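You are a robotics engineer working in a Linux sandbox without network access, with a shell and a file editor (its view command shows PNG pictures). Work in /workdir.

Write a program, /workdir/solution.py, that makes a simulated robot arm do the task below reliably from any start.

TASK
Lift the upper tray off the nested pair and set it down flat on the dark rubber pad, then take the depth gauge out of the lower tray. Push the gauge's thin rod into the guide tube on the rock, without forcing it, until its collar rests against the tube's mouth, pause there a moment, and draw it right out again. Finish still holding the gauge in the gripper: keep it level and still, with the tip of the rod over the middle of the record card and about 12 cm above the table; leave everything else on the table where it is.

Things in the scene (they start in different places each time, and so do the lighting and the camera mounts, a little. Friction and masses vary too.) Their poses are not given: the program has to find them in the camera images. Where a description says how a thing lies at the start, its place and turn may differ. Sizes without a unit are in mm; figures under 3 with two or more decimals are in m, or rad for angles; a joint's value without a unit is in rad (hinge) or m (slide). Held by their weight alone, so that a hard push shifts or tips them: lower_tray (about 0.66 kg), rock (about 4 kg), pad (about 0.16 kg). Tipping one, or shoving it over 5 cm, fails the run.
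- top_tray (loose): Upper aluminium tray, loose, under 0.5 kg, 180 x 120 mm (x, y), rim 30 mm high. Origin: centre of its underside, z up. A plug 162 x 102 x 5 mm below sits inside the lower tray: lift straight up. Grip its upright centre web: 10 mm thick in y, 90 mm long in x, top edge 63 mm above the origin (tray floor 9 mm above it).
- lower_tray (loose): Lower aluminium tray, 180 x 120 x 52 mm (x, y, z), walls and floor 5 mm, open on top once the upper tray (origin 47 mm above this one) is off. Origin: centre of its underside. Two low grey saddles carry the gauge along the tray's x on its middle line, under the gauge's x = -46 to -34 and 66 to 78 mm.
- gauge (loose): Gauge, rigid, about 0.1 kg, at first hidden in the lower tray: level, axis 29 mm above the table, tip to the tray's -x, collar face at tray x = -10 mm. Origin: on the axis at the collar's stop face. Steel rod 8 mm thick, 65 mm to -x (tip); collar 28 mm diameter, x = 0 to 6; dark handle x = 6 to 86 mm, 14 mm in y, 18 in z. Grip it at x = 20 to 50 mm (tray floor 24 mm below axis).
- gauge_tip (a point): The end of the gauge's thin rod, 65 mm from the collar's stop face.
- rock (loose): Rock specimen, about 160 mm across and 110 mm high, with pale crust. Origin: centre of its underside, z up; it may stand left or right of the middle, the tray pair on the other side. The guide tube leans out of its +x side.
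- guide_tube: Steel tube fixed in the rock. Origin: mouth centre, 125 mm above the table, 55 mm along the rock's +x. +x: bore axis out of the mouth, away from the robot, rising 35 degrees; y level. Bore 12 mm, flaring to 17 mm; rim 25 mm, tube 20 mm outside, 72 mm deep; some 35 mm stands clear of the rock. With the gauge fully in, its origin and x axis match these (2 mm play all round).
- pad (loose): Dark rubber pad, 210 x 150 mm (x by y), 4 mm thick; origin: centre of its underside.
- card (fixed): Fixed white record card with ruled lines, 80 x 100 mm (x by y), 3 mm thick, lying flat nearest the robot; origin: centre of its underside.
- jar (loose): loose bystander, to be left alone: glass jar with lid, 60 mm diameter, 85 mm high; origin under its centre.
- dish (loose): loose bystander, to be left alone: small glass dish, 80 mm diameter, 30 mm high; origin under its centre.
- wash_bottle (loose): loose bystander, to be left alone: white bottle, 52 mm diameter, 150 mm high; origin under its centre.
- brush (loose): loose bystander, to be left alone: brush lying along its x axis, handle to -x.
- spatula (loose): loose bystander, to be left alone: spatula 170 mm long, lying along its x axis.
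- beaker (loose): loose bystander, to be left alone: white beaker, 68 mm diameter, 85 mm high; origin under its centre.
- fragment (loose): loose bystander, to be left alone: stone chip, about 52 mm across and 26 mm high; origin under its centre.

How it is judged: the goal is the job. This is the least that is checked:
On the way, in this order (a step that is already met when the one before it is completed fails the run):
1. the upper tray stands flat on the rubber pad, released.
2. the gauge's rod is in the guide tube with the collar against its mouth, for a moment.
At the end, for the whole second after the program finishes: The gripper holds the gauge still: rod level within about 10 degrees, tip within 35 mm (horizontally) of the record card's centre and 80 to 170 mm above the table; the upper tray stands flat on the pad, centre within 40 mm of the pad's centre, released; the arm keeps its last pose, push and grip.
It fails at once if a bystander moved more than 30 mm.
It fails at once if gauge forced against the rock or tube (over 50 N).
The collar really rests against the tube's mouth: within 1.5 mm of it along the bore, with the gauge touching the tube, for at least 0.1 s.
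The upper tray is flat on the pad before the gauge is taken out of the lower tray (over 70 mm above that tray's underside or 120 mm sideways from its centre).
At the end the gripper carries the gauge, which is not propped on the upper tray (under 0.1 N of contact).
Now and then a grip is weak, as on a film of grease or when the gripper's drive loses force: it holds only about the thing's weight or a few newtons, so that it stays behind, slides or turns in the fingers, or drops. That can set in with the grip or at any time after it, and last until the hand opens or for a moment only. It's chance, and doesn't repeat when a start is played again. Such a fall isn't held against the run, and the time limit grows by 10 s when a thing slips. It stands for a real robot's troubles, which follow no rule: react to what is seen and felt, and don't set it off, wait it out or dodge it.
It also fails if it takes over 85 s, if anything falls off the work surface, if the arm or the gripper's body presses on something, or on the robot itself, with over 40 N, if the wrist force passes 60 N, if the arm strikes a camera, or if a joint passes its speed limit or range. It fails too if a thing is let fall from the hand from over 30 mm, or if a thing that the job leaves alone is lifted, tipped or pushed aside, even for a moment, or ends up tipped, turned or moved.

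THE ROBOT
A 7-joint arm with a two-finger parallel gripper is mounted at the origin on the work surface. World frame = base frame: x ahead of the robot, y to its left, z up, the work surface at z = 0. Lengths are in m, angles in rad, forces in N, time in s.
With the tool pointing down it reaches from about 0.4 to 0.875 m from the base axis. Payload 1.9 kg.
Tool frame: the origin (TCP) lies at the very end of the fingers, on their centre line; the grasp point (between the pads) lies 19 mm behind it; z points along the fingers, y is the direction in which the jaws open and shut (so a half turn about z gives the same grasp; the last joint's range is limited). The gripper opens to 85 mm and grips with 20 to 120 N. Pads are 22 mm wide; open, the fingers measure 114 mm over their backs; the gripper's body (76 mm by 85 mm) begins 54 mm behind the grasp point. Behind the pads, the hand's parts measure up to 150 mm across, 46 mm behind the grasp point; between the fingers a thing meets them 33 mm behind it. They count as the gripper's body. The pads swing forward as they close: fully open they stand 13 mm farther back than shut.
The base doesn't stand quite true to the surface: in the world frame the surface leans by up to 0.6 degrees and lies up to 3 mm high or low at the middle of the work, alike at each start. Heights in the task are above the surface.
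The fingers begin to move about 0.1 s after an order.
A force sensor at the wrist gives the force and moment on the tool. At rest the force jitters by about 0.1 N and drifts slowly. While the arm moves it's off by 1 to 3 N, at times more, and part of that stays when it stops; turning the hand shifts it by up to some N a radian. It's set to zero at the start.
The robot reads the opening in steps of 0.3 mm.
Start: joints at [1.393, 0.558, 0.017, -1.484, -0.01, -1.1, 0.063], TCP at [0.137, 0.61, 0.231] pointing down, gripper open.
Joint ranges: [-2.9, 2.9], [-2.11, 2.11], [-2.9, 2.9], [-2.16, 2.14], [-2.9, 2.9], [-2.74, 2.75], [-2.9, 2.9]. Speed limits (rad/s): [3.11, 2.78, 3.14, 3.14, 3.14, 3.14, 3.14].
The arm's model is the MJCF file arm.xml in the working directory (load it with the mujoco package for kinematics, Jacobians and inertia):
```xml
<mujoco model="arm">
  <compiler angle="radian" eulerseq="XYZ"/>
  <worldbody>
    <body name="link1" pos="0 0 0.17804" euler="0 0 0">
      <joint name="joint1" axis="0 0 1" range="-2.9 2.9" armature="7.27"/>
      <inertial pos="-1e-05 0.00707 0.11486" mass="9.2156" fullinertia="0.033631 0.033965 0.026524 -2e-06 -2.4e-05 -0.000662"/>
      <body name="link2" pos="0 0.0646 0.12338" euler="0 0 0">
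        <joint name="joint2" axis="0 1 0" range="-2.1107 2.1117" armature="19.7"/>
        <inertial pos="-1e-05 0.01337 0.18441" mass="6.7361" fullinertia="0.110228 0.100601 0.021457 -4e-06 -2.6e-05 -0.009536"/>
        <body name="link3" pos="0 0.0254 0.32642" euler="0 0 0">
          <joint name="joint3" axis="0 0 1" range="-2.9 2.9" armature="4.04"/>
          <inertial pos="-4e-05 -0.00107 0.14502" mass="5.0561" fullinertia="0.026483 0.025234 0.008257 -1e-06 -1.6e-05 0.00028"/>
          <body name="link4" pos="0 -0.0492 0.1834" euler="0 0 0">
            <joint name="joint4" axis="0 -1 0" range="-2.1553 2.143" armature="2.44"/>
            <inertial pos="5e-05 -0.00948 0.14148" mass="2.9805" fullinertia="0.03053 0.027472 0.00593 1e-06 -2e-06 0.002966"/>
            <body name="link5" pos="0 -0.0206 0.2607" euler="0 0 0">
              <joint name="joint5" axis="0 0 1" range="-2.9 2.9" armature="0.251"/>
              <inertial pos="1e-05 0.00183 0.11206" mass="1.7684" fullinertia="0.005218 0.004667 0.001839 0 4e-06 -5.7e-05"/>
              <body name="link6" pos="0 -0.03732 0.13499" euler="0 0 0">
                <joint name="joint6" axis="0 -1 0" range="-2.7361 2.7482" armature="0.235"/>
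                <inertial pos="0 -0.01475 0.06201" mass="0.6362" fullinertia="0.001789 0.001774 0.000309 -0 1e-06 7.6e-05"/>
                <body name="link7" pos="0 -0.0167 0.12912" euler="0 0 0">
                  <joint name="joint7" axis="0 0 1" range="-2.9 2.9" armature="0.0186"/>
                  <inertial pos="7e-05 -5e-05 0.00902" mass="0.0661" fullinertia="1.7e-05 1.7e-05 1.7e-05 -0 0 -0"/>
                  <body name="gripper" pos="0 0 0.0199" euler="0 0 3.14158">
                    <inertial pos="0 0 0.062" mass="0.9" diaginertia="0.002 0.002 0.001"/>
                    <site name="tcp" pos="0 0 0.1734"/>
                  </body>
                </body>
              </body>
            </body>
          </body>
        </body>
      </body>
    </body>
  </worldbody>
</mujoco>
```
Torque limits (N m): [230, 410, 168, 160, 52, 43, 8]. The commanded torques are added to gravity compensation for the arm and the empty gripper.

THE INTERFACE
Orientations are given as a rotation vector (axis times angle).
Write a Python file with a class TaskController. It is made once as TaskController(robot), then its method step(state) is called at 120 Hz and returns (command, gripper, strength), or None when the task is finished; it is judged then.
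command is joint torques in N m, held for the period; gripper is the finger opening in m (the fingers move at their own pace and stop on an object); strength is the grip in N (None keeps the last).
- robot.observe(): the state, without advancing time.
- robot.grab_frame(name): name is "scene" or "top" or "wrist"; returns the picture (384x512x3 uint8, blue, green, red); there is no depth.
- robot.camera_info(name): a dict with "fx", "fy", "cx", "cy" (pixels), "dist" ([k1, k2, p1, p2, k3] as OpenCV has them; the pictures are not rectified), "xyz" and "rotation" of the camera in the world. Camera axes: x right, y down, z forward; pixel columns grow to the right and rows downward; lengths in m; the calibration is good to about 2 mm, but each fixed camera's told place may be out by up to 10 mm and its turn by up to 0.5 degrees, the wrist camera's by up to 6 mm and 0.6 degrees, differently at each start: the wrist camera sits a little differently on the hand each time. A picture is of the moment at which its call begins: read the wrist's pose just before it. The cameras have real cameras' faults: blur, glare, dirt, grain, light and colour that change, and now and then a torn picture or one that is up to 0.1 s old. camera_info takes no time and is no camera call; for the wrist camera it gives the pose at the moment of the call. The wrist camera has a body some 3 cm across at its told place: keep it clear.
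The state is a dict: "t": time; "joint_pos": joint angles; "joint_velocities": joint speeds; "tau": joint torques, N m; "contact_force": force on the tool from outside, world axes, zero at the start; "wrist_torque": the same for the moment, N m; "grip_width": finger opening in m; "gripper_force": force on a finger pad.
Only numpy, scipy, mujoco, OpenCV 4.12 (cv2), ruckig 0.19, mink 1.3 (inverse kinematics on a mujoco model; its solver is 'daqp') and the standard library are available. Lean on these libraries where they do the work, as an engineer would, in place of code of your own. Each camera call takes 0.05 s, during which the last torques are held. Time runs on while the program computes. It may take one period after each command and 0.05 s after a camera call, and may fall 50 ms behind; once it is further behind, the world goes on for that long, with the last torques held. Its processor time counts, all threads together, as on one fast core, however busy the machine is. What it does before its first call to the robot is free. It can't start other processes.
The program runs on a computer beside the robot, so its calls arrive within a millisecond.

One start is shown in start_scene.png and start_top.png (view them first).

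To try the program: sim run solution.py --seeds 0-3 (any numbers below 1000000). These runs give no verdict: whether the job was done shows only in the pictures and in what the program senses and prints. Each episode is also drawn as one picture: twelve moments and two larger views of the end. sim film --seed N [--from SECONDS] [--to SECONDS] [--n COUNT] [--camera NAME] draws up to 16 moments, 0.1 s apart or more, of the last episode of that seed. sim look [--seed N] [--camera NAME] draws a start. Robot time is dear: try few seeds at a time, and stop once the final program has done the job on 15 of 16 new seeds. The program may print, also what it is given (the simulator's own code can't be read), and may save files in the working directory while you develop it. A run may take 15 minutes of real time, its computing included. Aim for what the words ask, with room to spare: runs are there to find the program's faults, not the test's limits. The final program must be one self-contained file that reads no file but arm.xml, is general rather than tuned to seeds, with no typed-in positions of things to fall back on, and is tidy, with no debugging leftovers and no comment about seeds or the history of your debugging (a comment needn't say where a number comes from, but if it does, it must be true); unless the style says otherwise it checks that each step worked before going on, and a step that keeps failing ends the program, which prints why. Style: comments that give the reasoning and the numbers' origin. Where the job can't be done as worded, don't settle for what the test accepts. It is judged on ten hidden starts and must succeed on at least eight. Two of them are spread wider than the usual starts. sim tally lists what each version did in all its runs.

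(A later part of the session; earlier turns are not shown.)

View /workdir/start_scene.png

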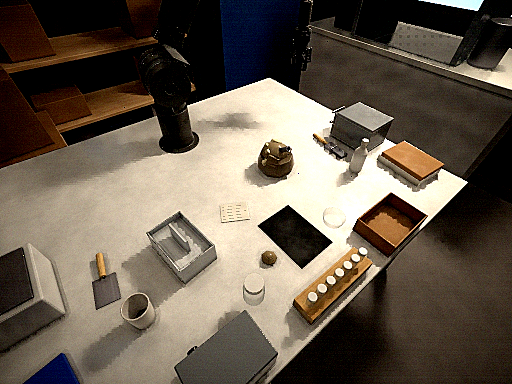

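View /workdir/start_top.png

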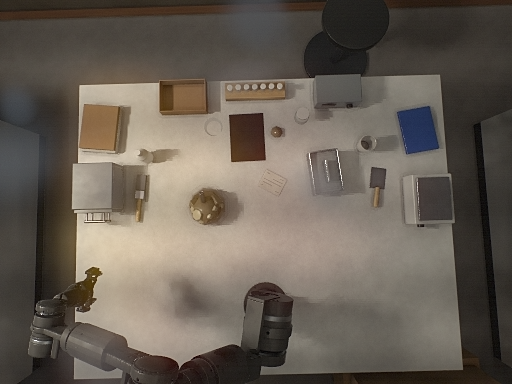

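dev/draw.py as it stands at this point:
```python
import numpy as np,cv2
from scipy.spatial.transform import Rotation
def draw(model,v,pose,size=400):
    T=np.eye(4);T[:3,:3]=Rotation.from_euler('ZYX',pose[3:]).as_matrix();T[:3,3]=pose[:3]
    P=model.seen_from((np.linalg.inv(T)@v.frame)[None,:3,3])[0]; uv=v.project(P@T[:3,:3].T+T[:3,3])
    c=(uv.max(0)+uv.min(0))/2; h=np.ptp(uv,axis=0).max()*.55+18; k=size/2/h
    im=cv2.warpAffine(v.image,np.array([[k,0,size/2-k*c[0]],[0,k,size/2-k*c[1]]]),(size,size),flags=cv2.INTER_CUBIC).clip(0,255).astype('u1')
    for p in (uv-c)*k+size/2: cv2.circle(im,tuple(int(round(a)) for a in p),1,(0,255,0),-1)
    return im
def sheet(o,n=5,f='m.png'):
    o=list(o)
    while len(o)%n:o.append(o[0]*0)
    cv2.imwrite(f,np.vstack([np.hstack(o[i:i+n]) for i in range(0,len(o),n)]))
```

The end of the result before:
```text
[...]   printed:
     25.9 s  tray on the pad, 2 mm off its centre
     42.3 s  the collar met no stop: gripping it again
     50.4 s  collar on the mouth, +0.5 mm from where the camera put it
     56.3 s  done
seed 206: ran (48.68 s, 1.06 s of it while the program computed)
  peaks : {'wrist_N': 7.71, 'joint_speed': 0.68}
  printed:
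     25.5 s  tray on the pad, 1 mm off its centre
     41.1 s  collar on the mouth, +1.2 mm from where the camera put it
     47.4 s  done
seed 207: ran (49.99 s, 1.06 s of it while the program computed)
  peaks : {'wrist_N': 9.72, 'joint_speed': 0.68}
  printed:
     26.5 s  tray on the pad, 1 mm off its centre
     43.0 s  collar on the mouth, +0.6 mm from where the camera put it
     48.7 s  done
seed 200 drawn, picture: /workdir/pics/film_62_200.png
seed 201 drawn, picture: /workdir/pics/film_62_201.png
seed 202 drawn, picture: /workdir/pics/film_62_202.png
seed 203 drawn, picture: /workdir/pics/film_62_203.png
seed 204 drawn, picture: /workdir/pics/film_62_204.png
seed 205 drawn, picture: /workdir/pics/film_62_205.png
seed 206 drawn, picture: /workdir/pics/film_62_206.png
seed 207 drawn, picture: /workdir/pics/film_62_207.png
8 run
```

```bash
cd /workdir; sim run solution.py --seeds 208-215 | sed 's/(forces smoothed.*limit)//' | grep -v drawn; python - <<'E'
import cv2,glob,numpy as np,sys
sys.path.insert(0,'dev'); from draw import sheet
o=[]
for s in range(200,216):
    a=cv2.imread(glob.glob(f'pics/film_*_{s}.png')[0])
    t=np.hstack([np.vstack([a[:225,:300],a[450:675,900:]]),a[675:,100:500],a[675:,700:1100]]); cv2.putText(t,str(s),(310,40),0,1,(0,0,255),2); o.append(t)
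sheet(o[:8],2,'m1.png'); sheet(o[8:],2,'m2.png')
E
```

View /workdir/m1.png

View /workdir/m2.png

```text
seed 208: ran (46.97 s, 1.04 s of it while the program computed)
  peaks : {'wrist_N': 8.36, 'joint_speed': 0.68}
  printed:
     24.8 s  tray on the pad, 1 mm off its centre
     40.2 s  collar on the mouth, +1.3 mm from where the camera put it
     45.7 s  done
seed 209: ran (47.13 s, 1.06 s of it while the program computed)
  peaks : {'wrist_N': 10.78, 'joint_speed': 0.69}
  printed:
     24.6 s  tray on the pad, 1 mm off its centre
     40.3 s  collar on the mouth, +1.1 mm from where the camera put it
     45.8 s  done
seed 210: ran (47.97 s, 1.04 s of it while the program computed)
  peaks : {'wrist_N': 9.46, 'joint_speed': 0.69}
  printed:
     24.7 s  tray on the pad, 1 mm off its centre
     40.3 s  collar on the mouth, +2.4 mm from where the camera put it
     46.7 s  done
seed 211: ran (47.58 s, 1.04 s of it while the program computed)
  peaks : {'wrist_N': 10.41, 'joint_speed': 0.68}
  printed:
     25.0 s  tray on the pad, 0 mm off its centre
     40.3 s  collar on the mouth, +2.9 mm from where the camera put it
     46.3 s  done
seed 212: ran (48.08 s, 1.0 s of it while the program computed)
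  peaks : {'wrist_N': 8.92, 'joint_speed': 0.68}
  printed:
     23.9 s  tray on the pad, 0 mm off its centre
     39.8 s  collar on the mouth, +1.7 mm from where the camera put it
     46.8 s  done
seed 213: ran (48.12 s, 0.98 s of it while the program computed)
  peaks : {'wrist_N': 12.8, 'joint_speed': 0.68}
  printed:
     24.9 s  tray on the pad, 2 mm off its centre
     41.3 s  collar on the mouth, -0.0 mm from where the camera put it
     46.8 s  done
seed 214: ran (63.63 s, 1.27 s of it while the program computed)
  peaks : {'wrist_N': 9.29, 'joint_speed': 0.68}
  printed:
     25.6 s  tray on the pad, 1 mm off its centre
     32.9 s  the grip on the gauge is weak: gripping it again
     55.6 s  collar on the mouth, +1.2 mm from where the camera put it
     62.3 s  done
seed 215: ran (48.92 s, 1.04 s of it while the program computed)
  peaks : {'wrist_N': 7.01, 'joint_speed': 0.68}
  printed:
     25.6 s  tray on the pad, 0 mm off its centre
     42.0 s  collar on the mouth, +3.1 mm from where the camera put it
     47.6 s  done
8 run
```

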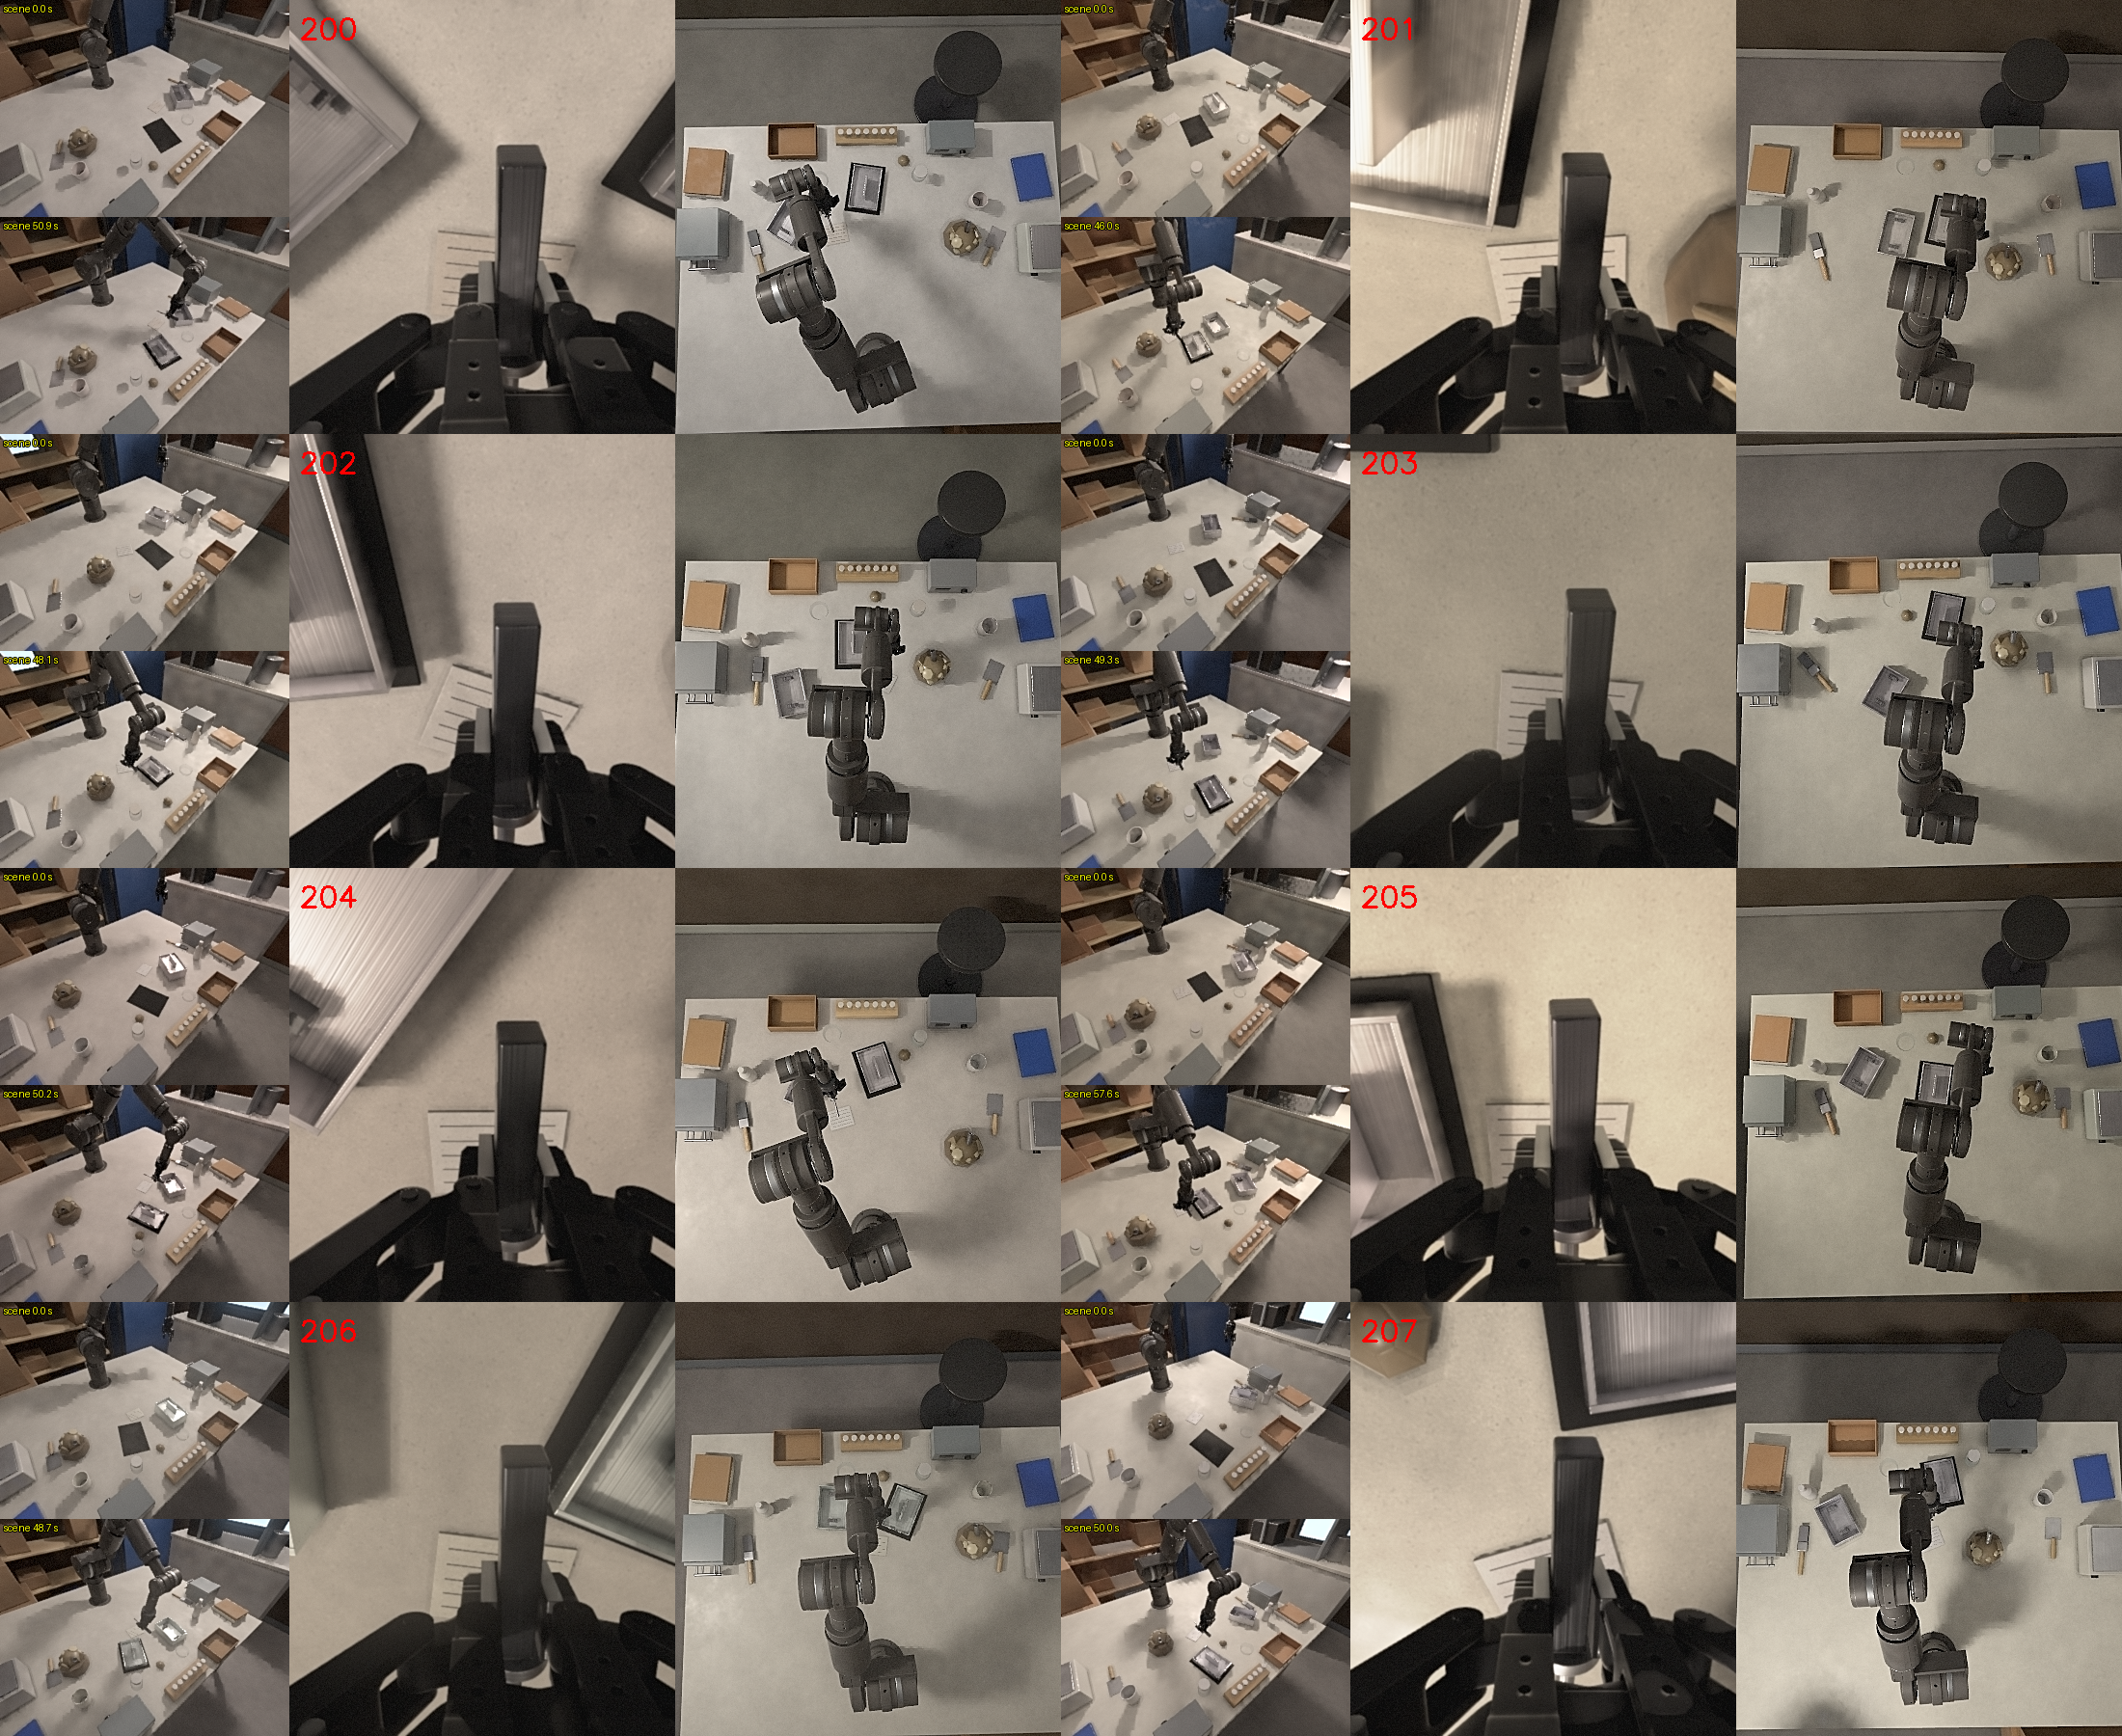

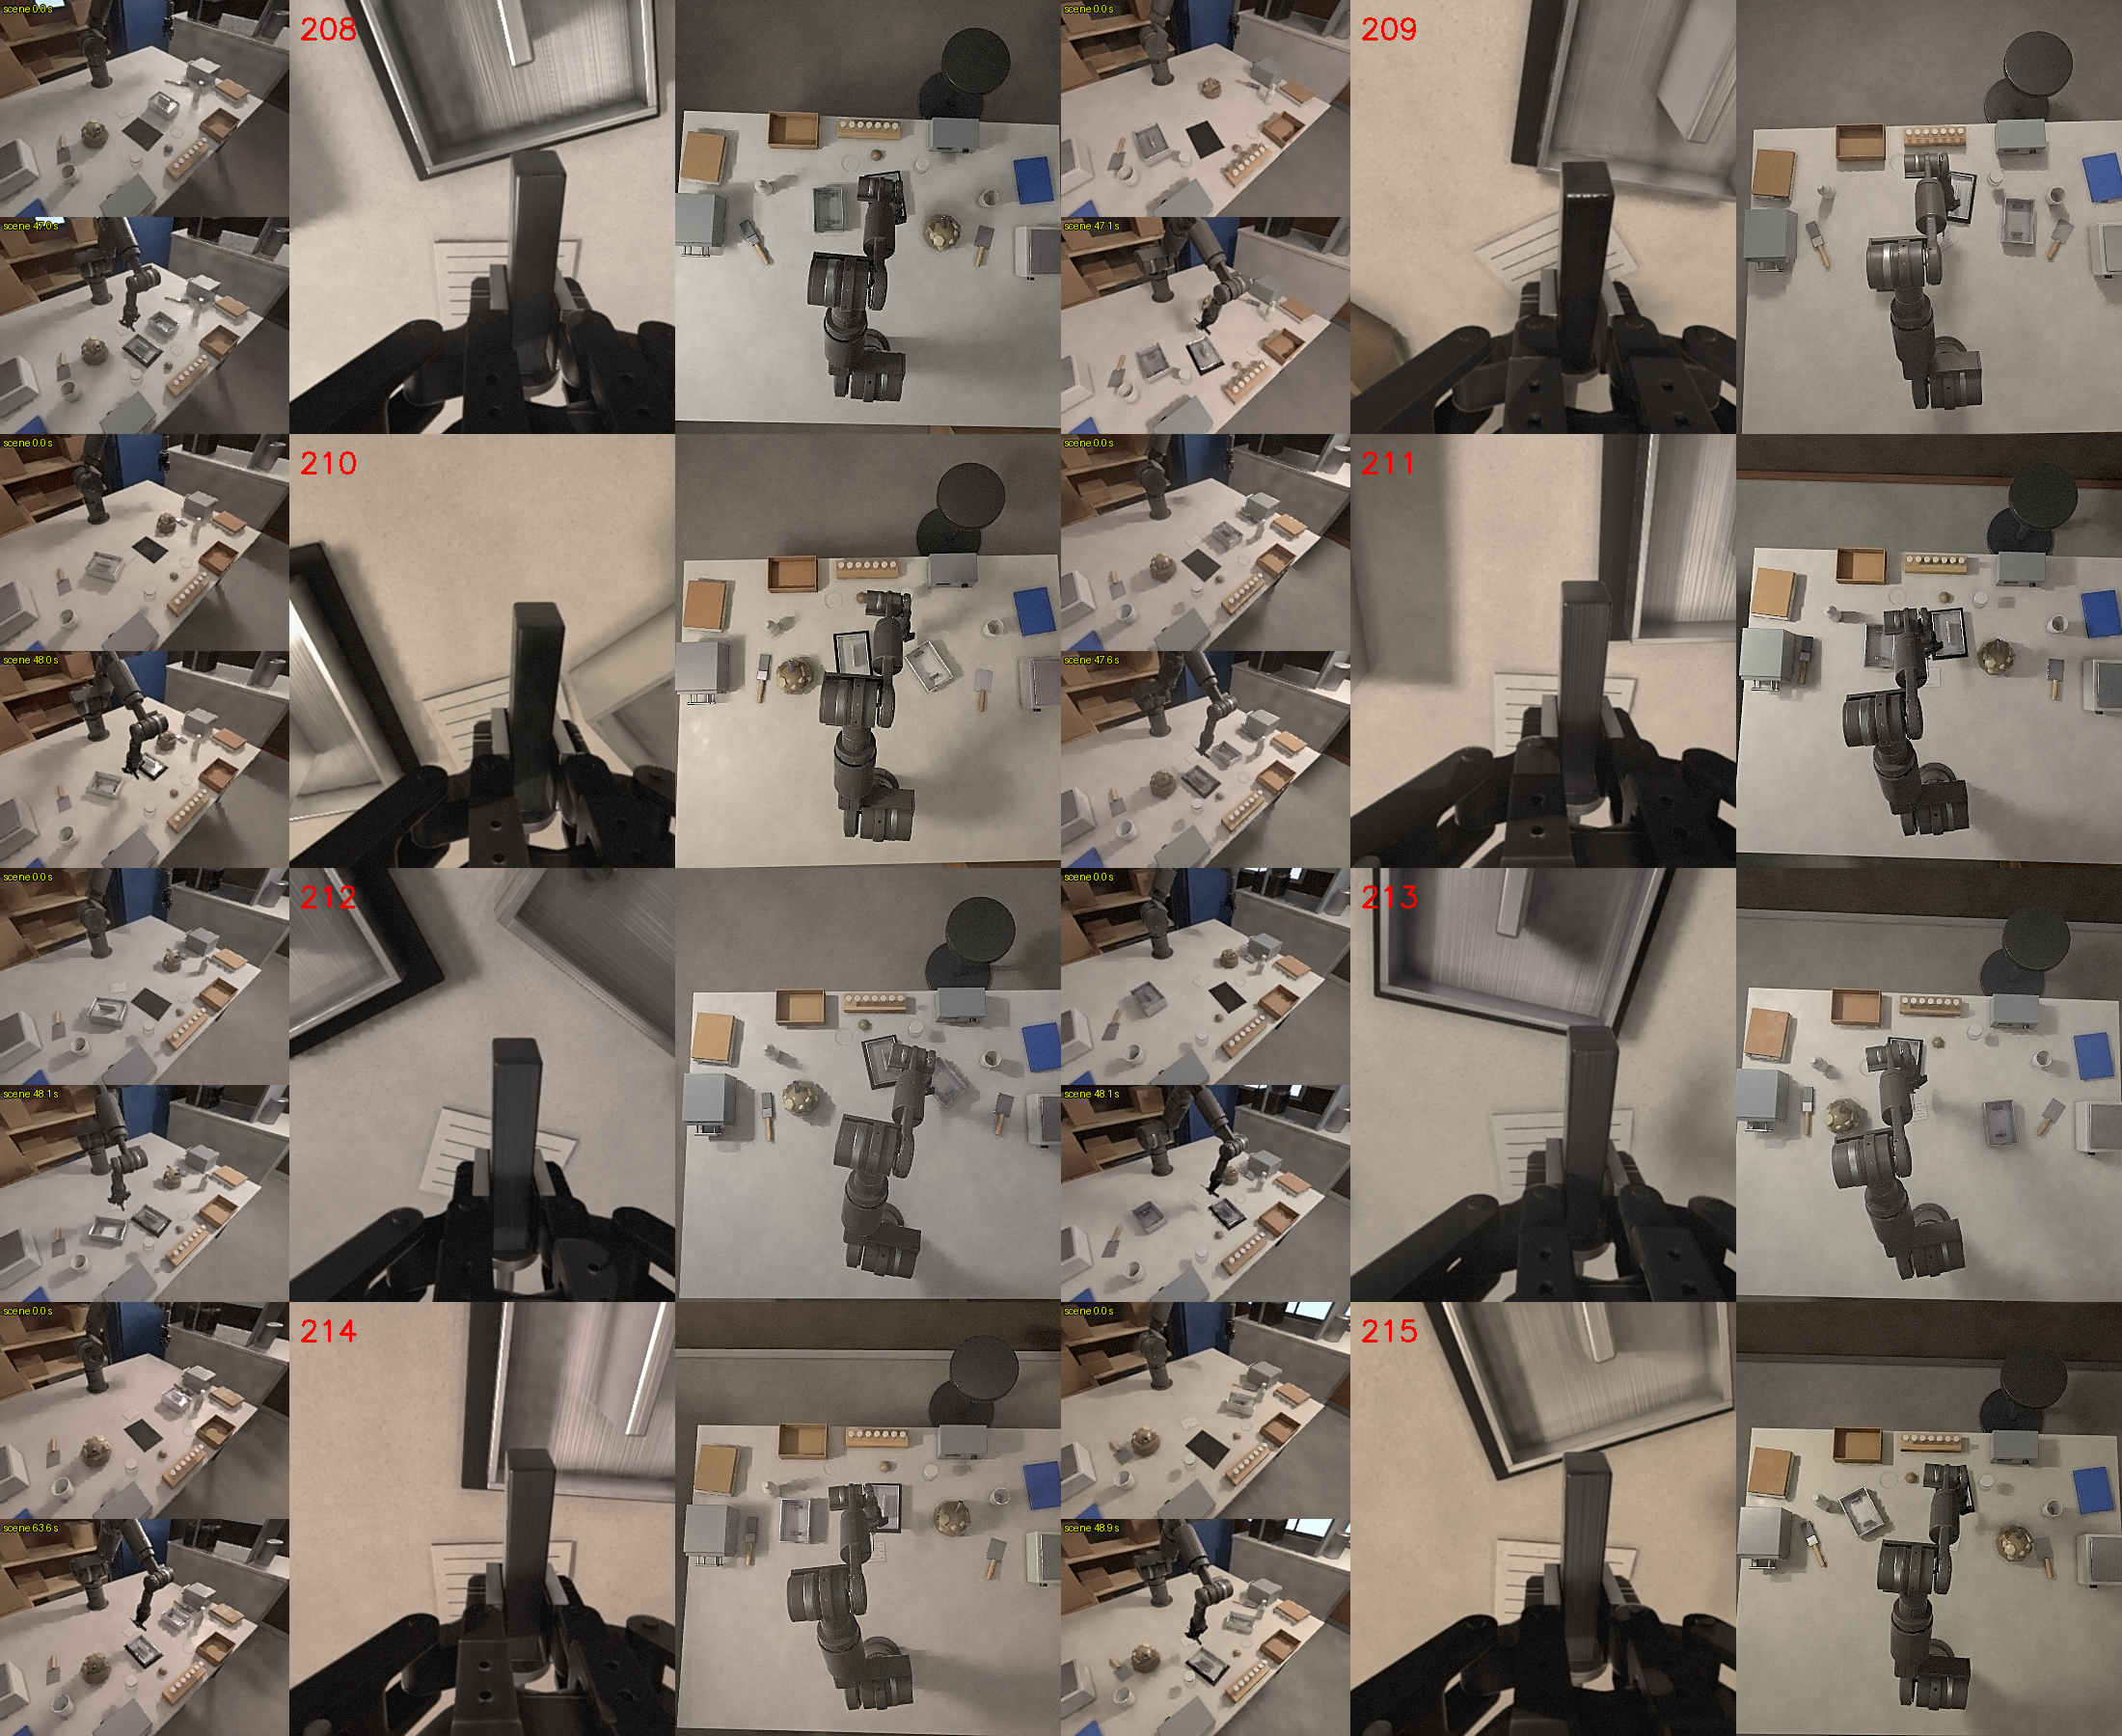

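```bash
cd /workdir; sim film --seed 202 --from 37.5 --to 41.3 --n 2 --camera scene; python -c "
import cv2,glob,os
a=cv2.imread(max(glob.glob('pics/part*'),key=os.path.getmtime)); cv2.imwrite('m.png',cv2.resize(a,None,fx=1.8,fy=1.8,interpolation=cv2.INTER_CUBIC))"; sim tally | tail -8; grep -n -i -E "seed|debug|open\(|pickle" solution.py; grep -n "print(" solution.py; awk 'length>120' solution.py
```

View /workdir/m.png

```text
picture: /workdir/pics/part_3_202.png
version 12, dev/logged.py: 1 runs, on seeds 31; peak wrist force 12 N, highest fall 120 mm, largest shift of a thing to be left alone 0 mm
version 13, dev/logged.py: 1 runs, on seeds 33; peak wrist force 7 N, highest fall 36 mm, largest shift of a thing to be left alone 1 mm
version 14, dev/logged.py: 1 runs, on seeds 34; peak wrist force 8 N, highest fall 0 mm, largest shift of a thing to be left alone 0 mm
version 15, dev/logged.py: 1 runs, on seeds 33; peak wrist force 9 N, highest fall 143 mm, largest shift of a thing to be left alone 0 mm
version 16, dev/logged.py: 1 runs, on seeds 35; peak wrist force 15 N, highest fall 129 mm, largest shift of a thing to be left alone 0 mm
version 17, solution.py: 8 runs, on seeds 100-107; peak wrist force 16 N, highest fall 4 mm, largest shift of a thing to be left alone 0 mm
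version 18, dev/logged.py: 1 runs, on seeds 105; peak wrist force 12 N, highest fall 1 mm, largest shift of a thing to be left alone 0 mm
version 19, solution.py as it stands: 16 runs, on seeds 200-215; peak wrist force 13 N, highest fall 0 mm, largest shift of a thing to be left alone 2 mm
759:        print(f"{self.arm.time:5.1f} s  {text}")
```

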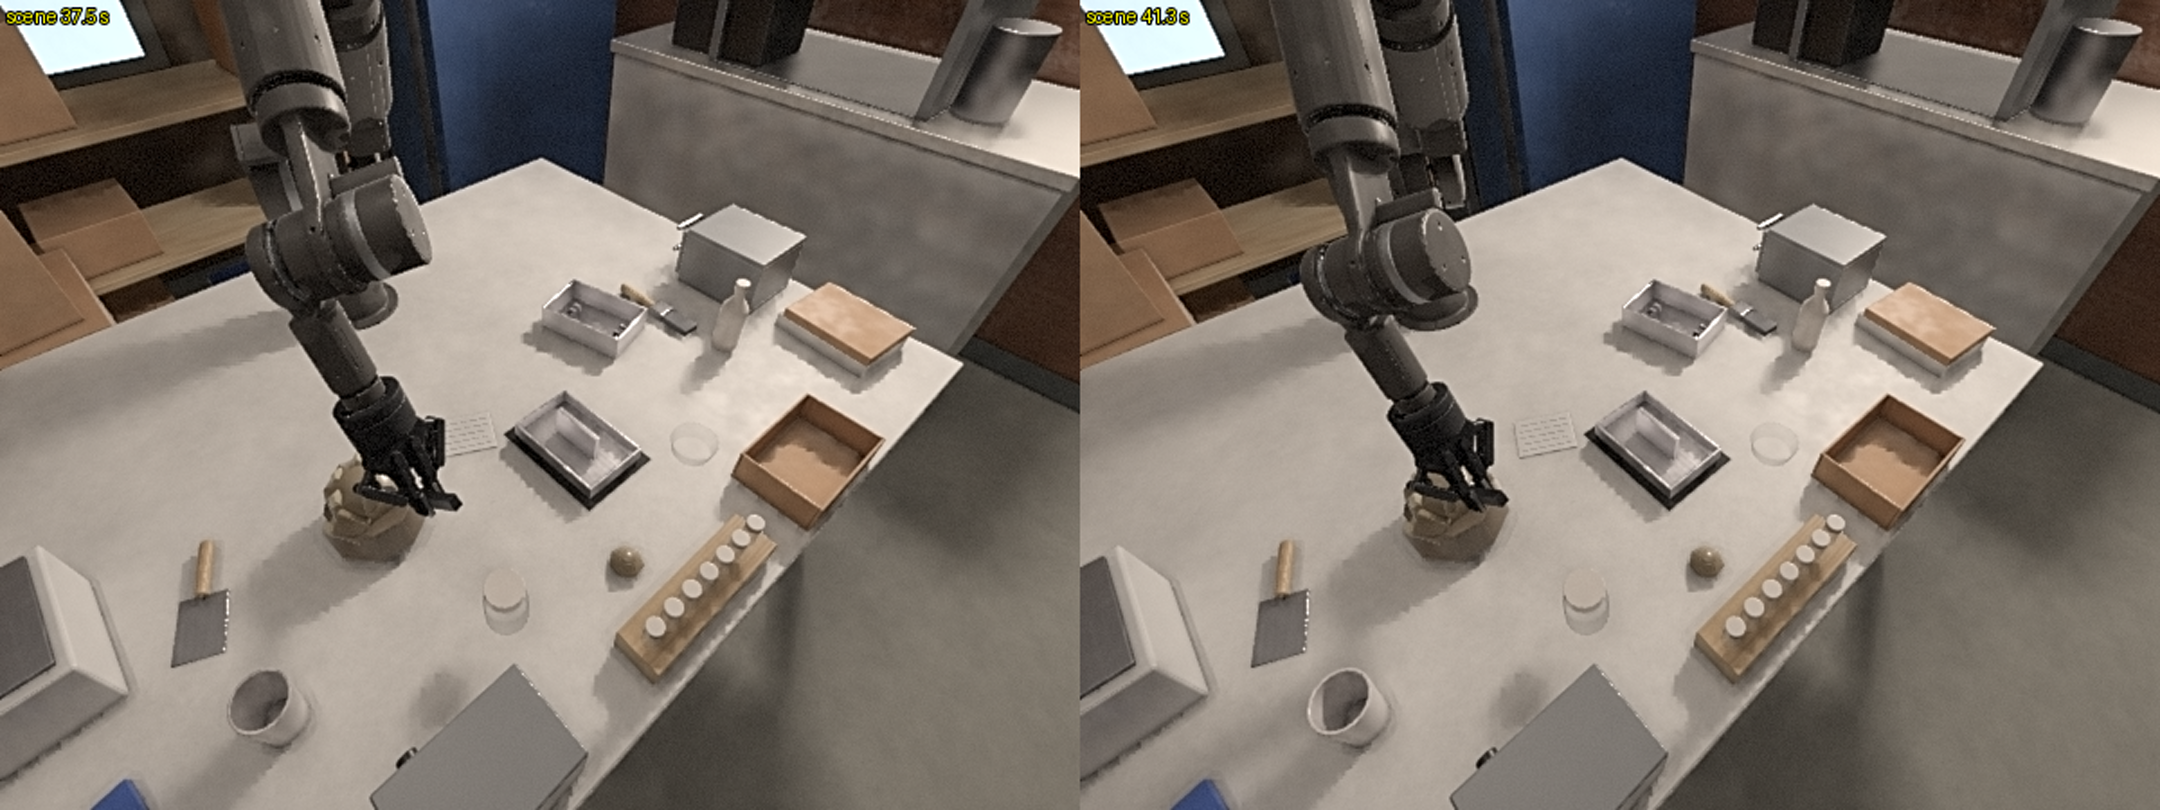

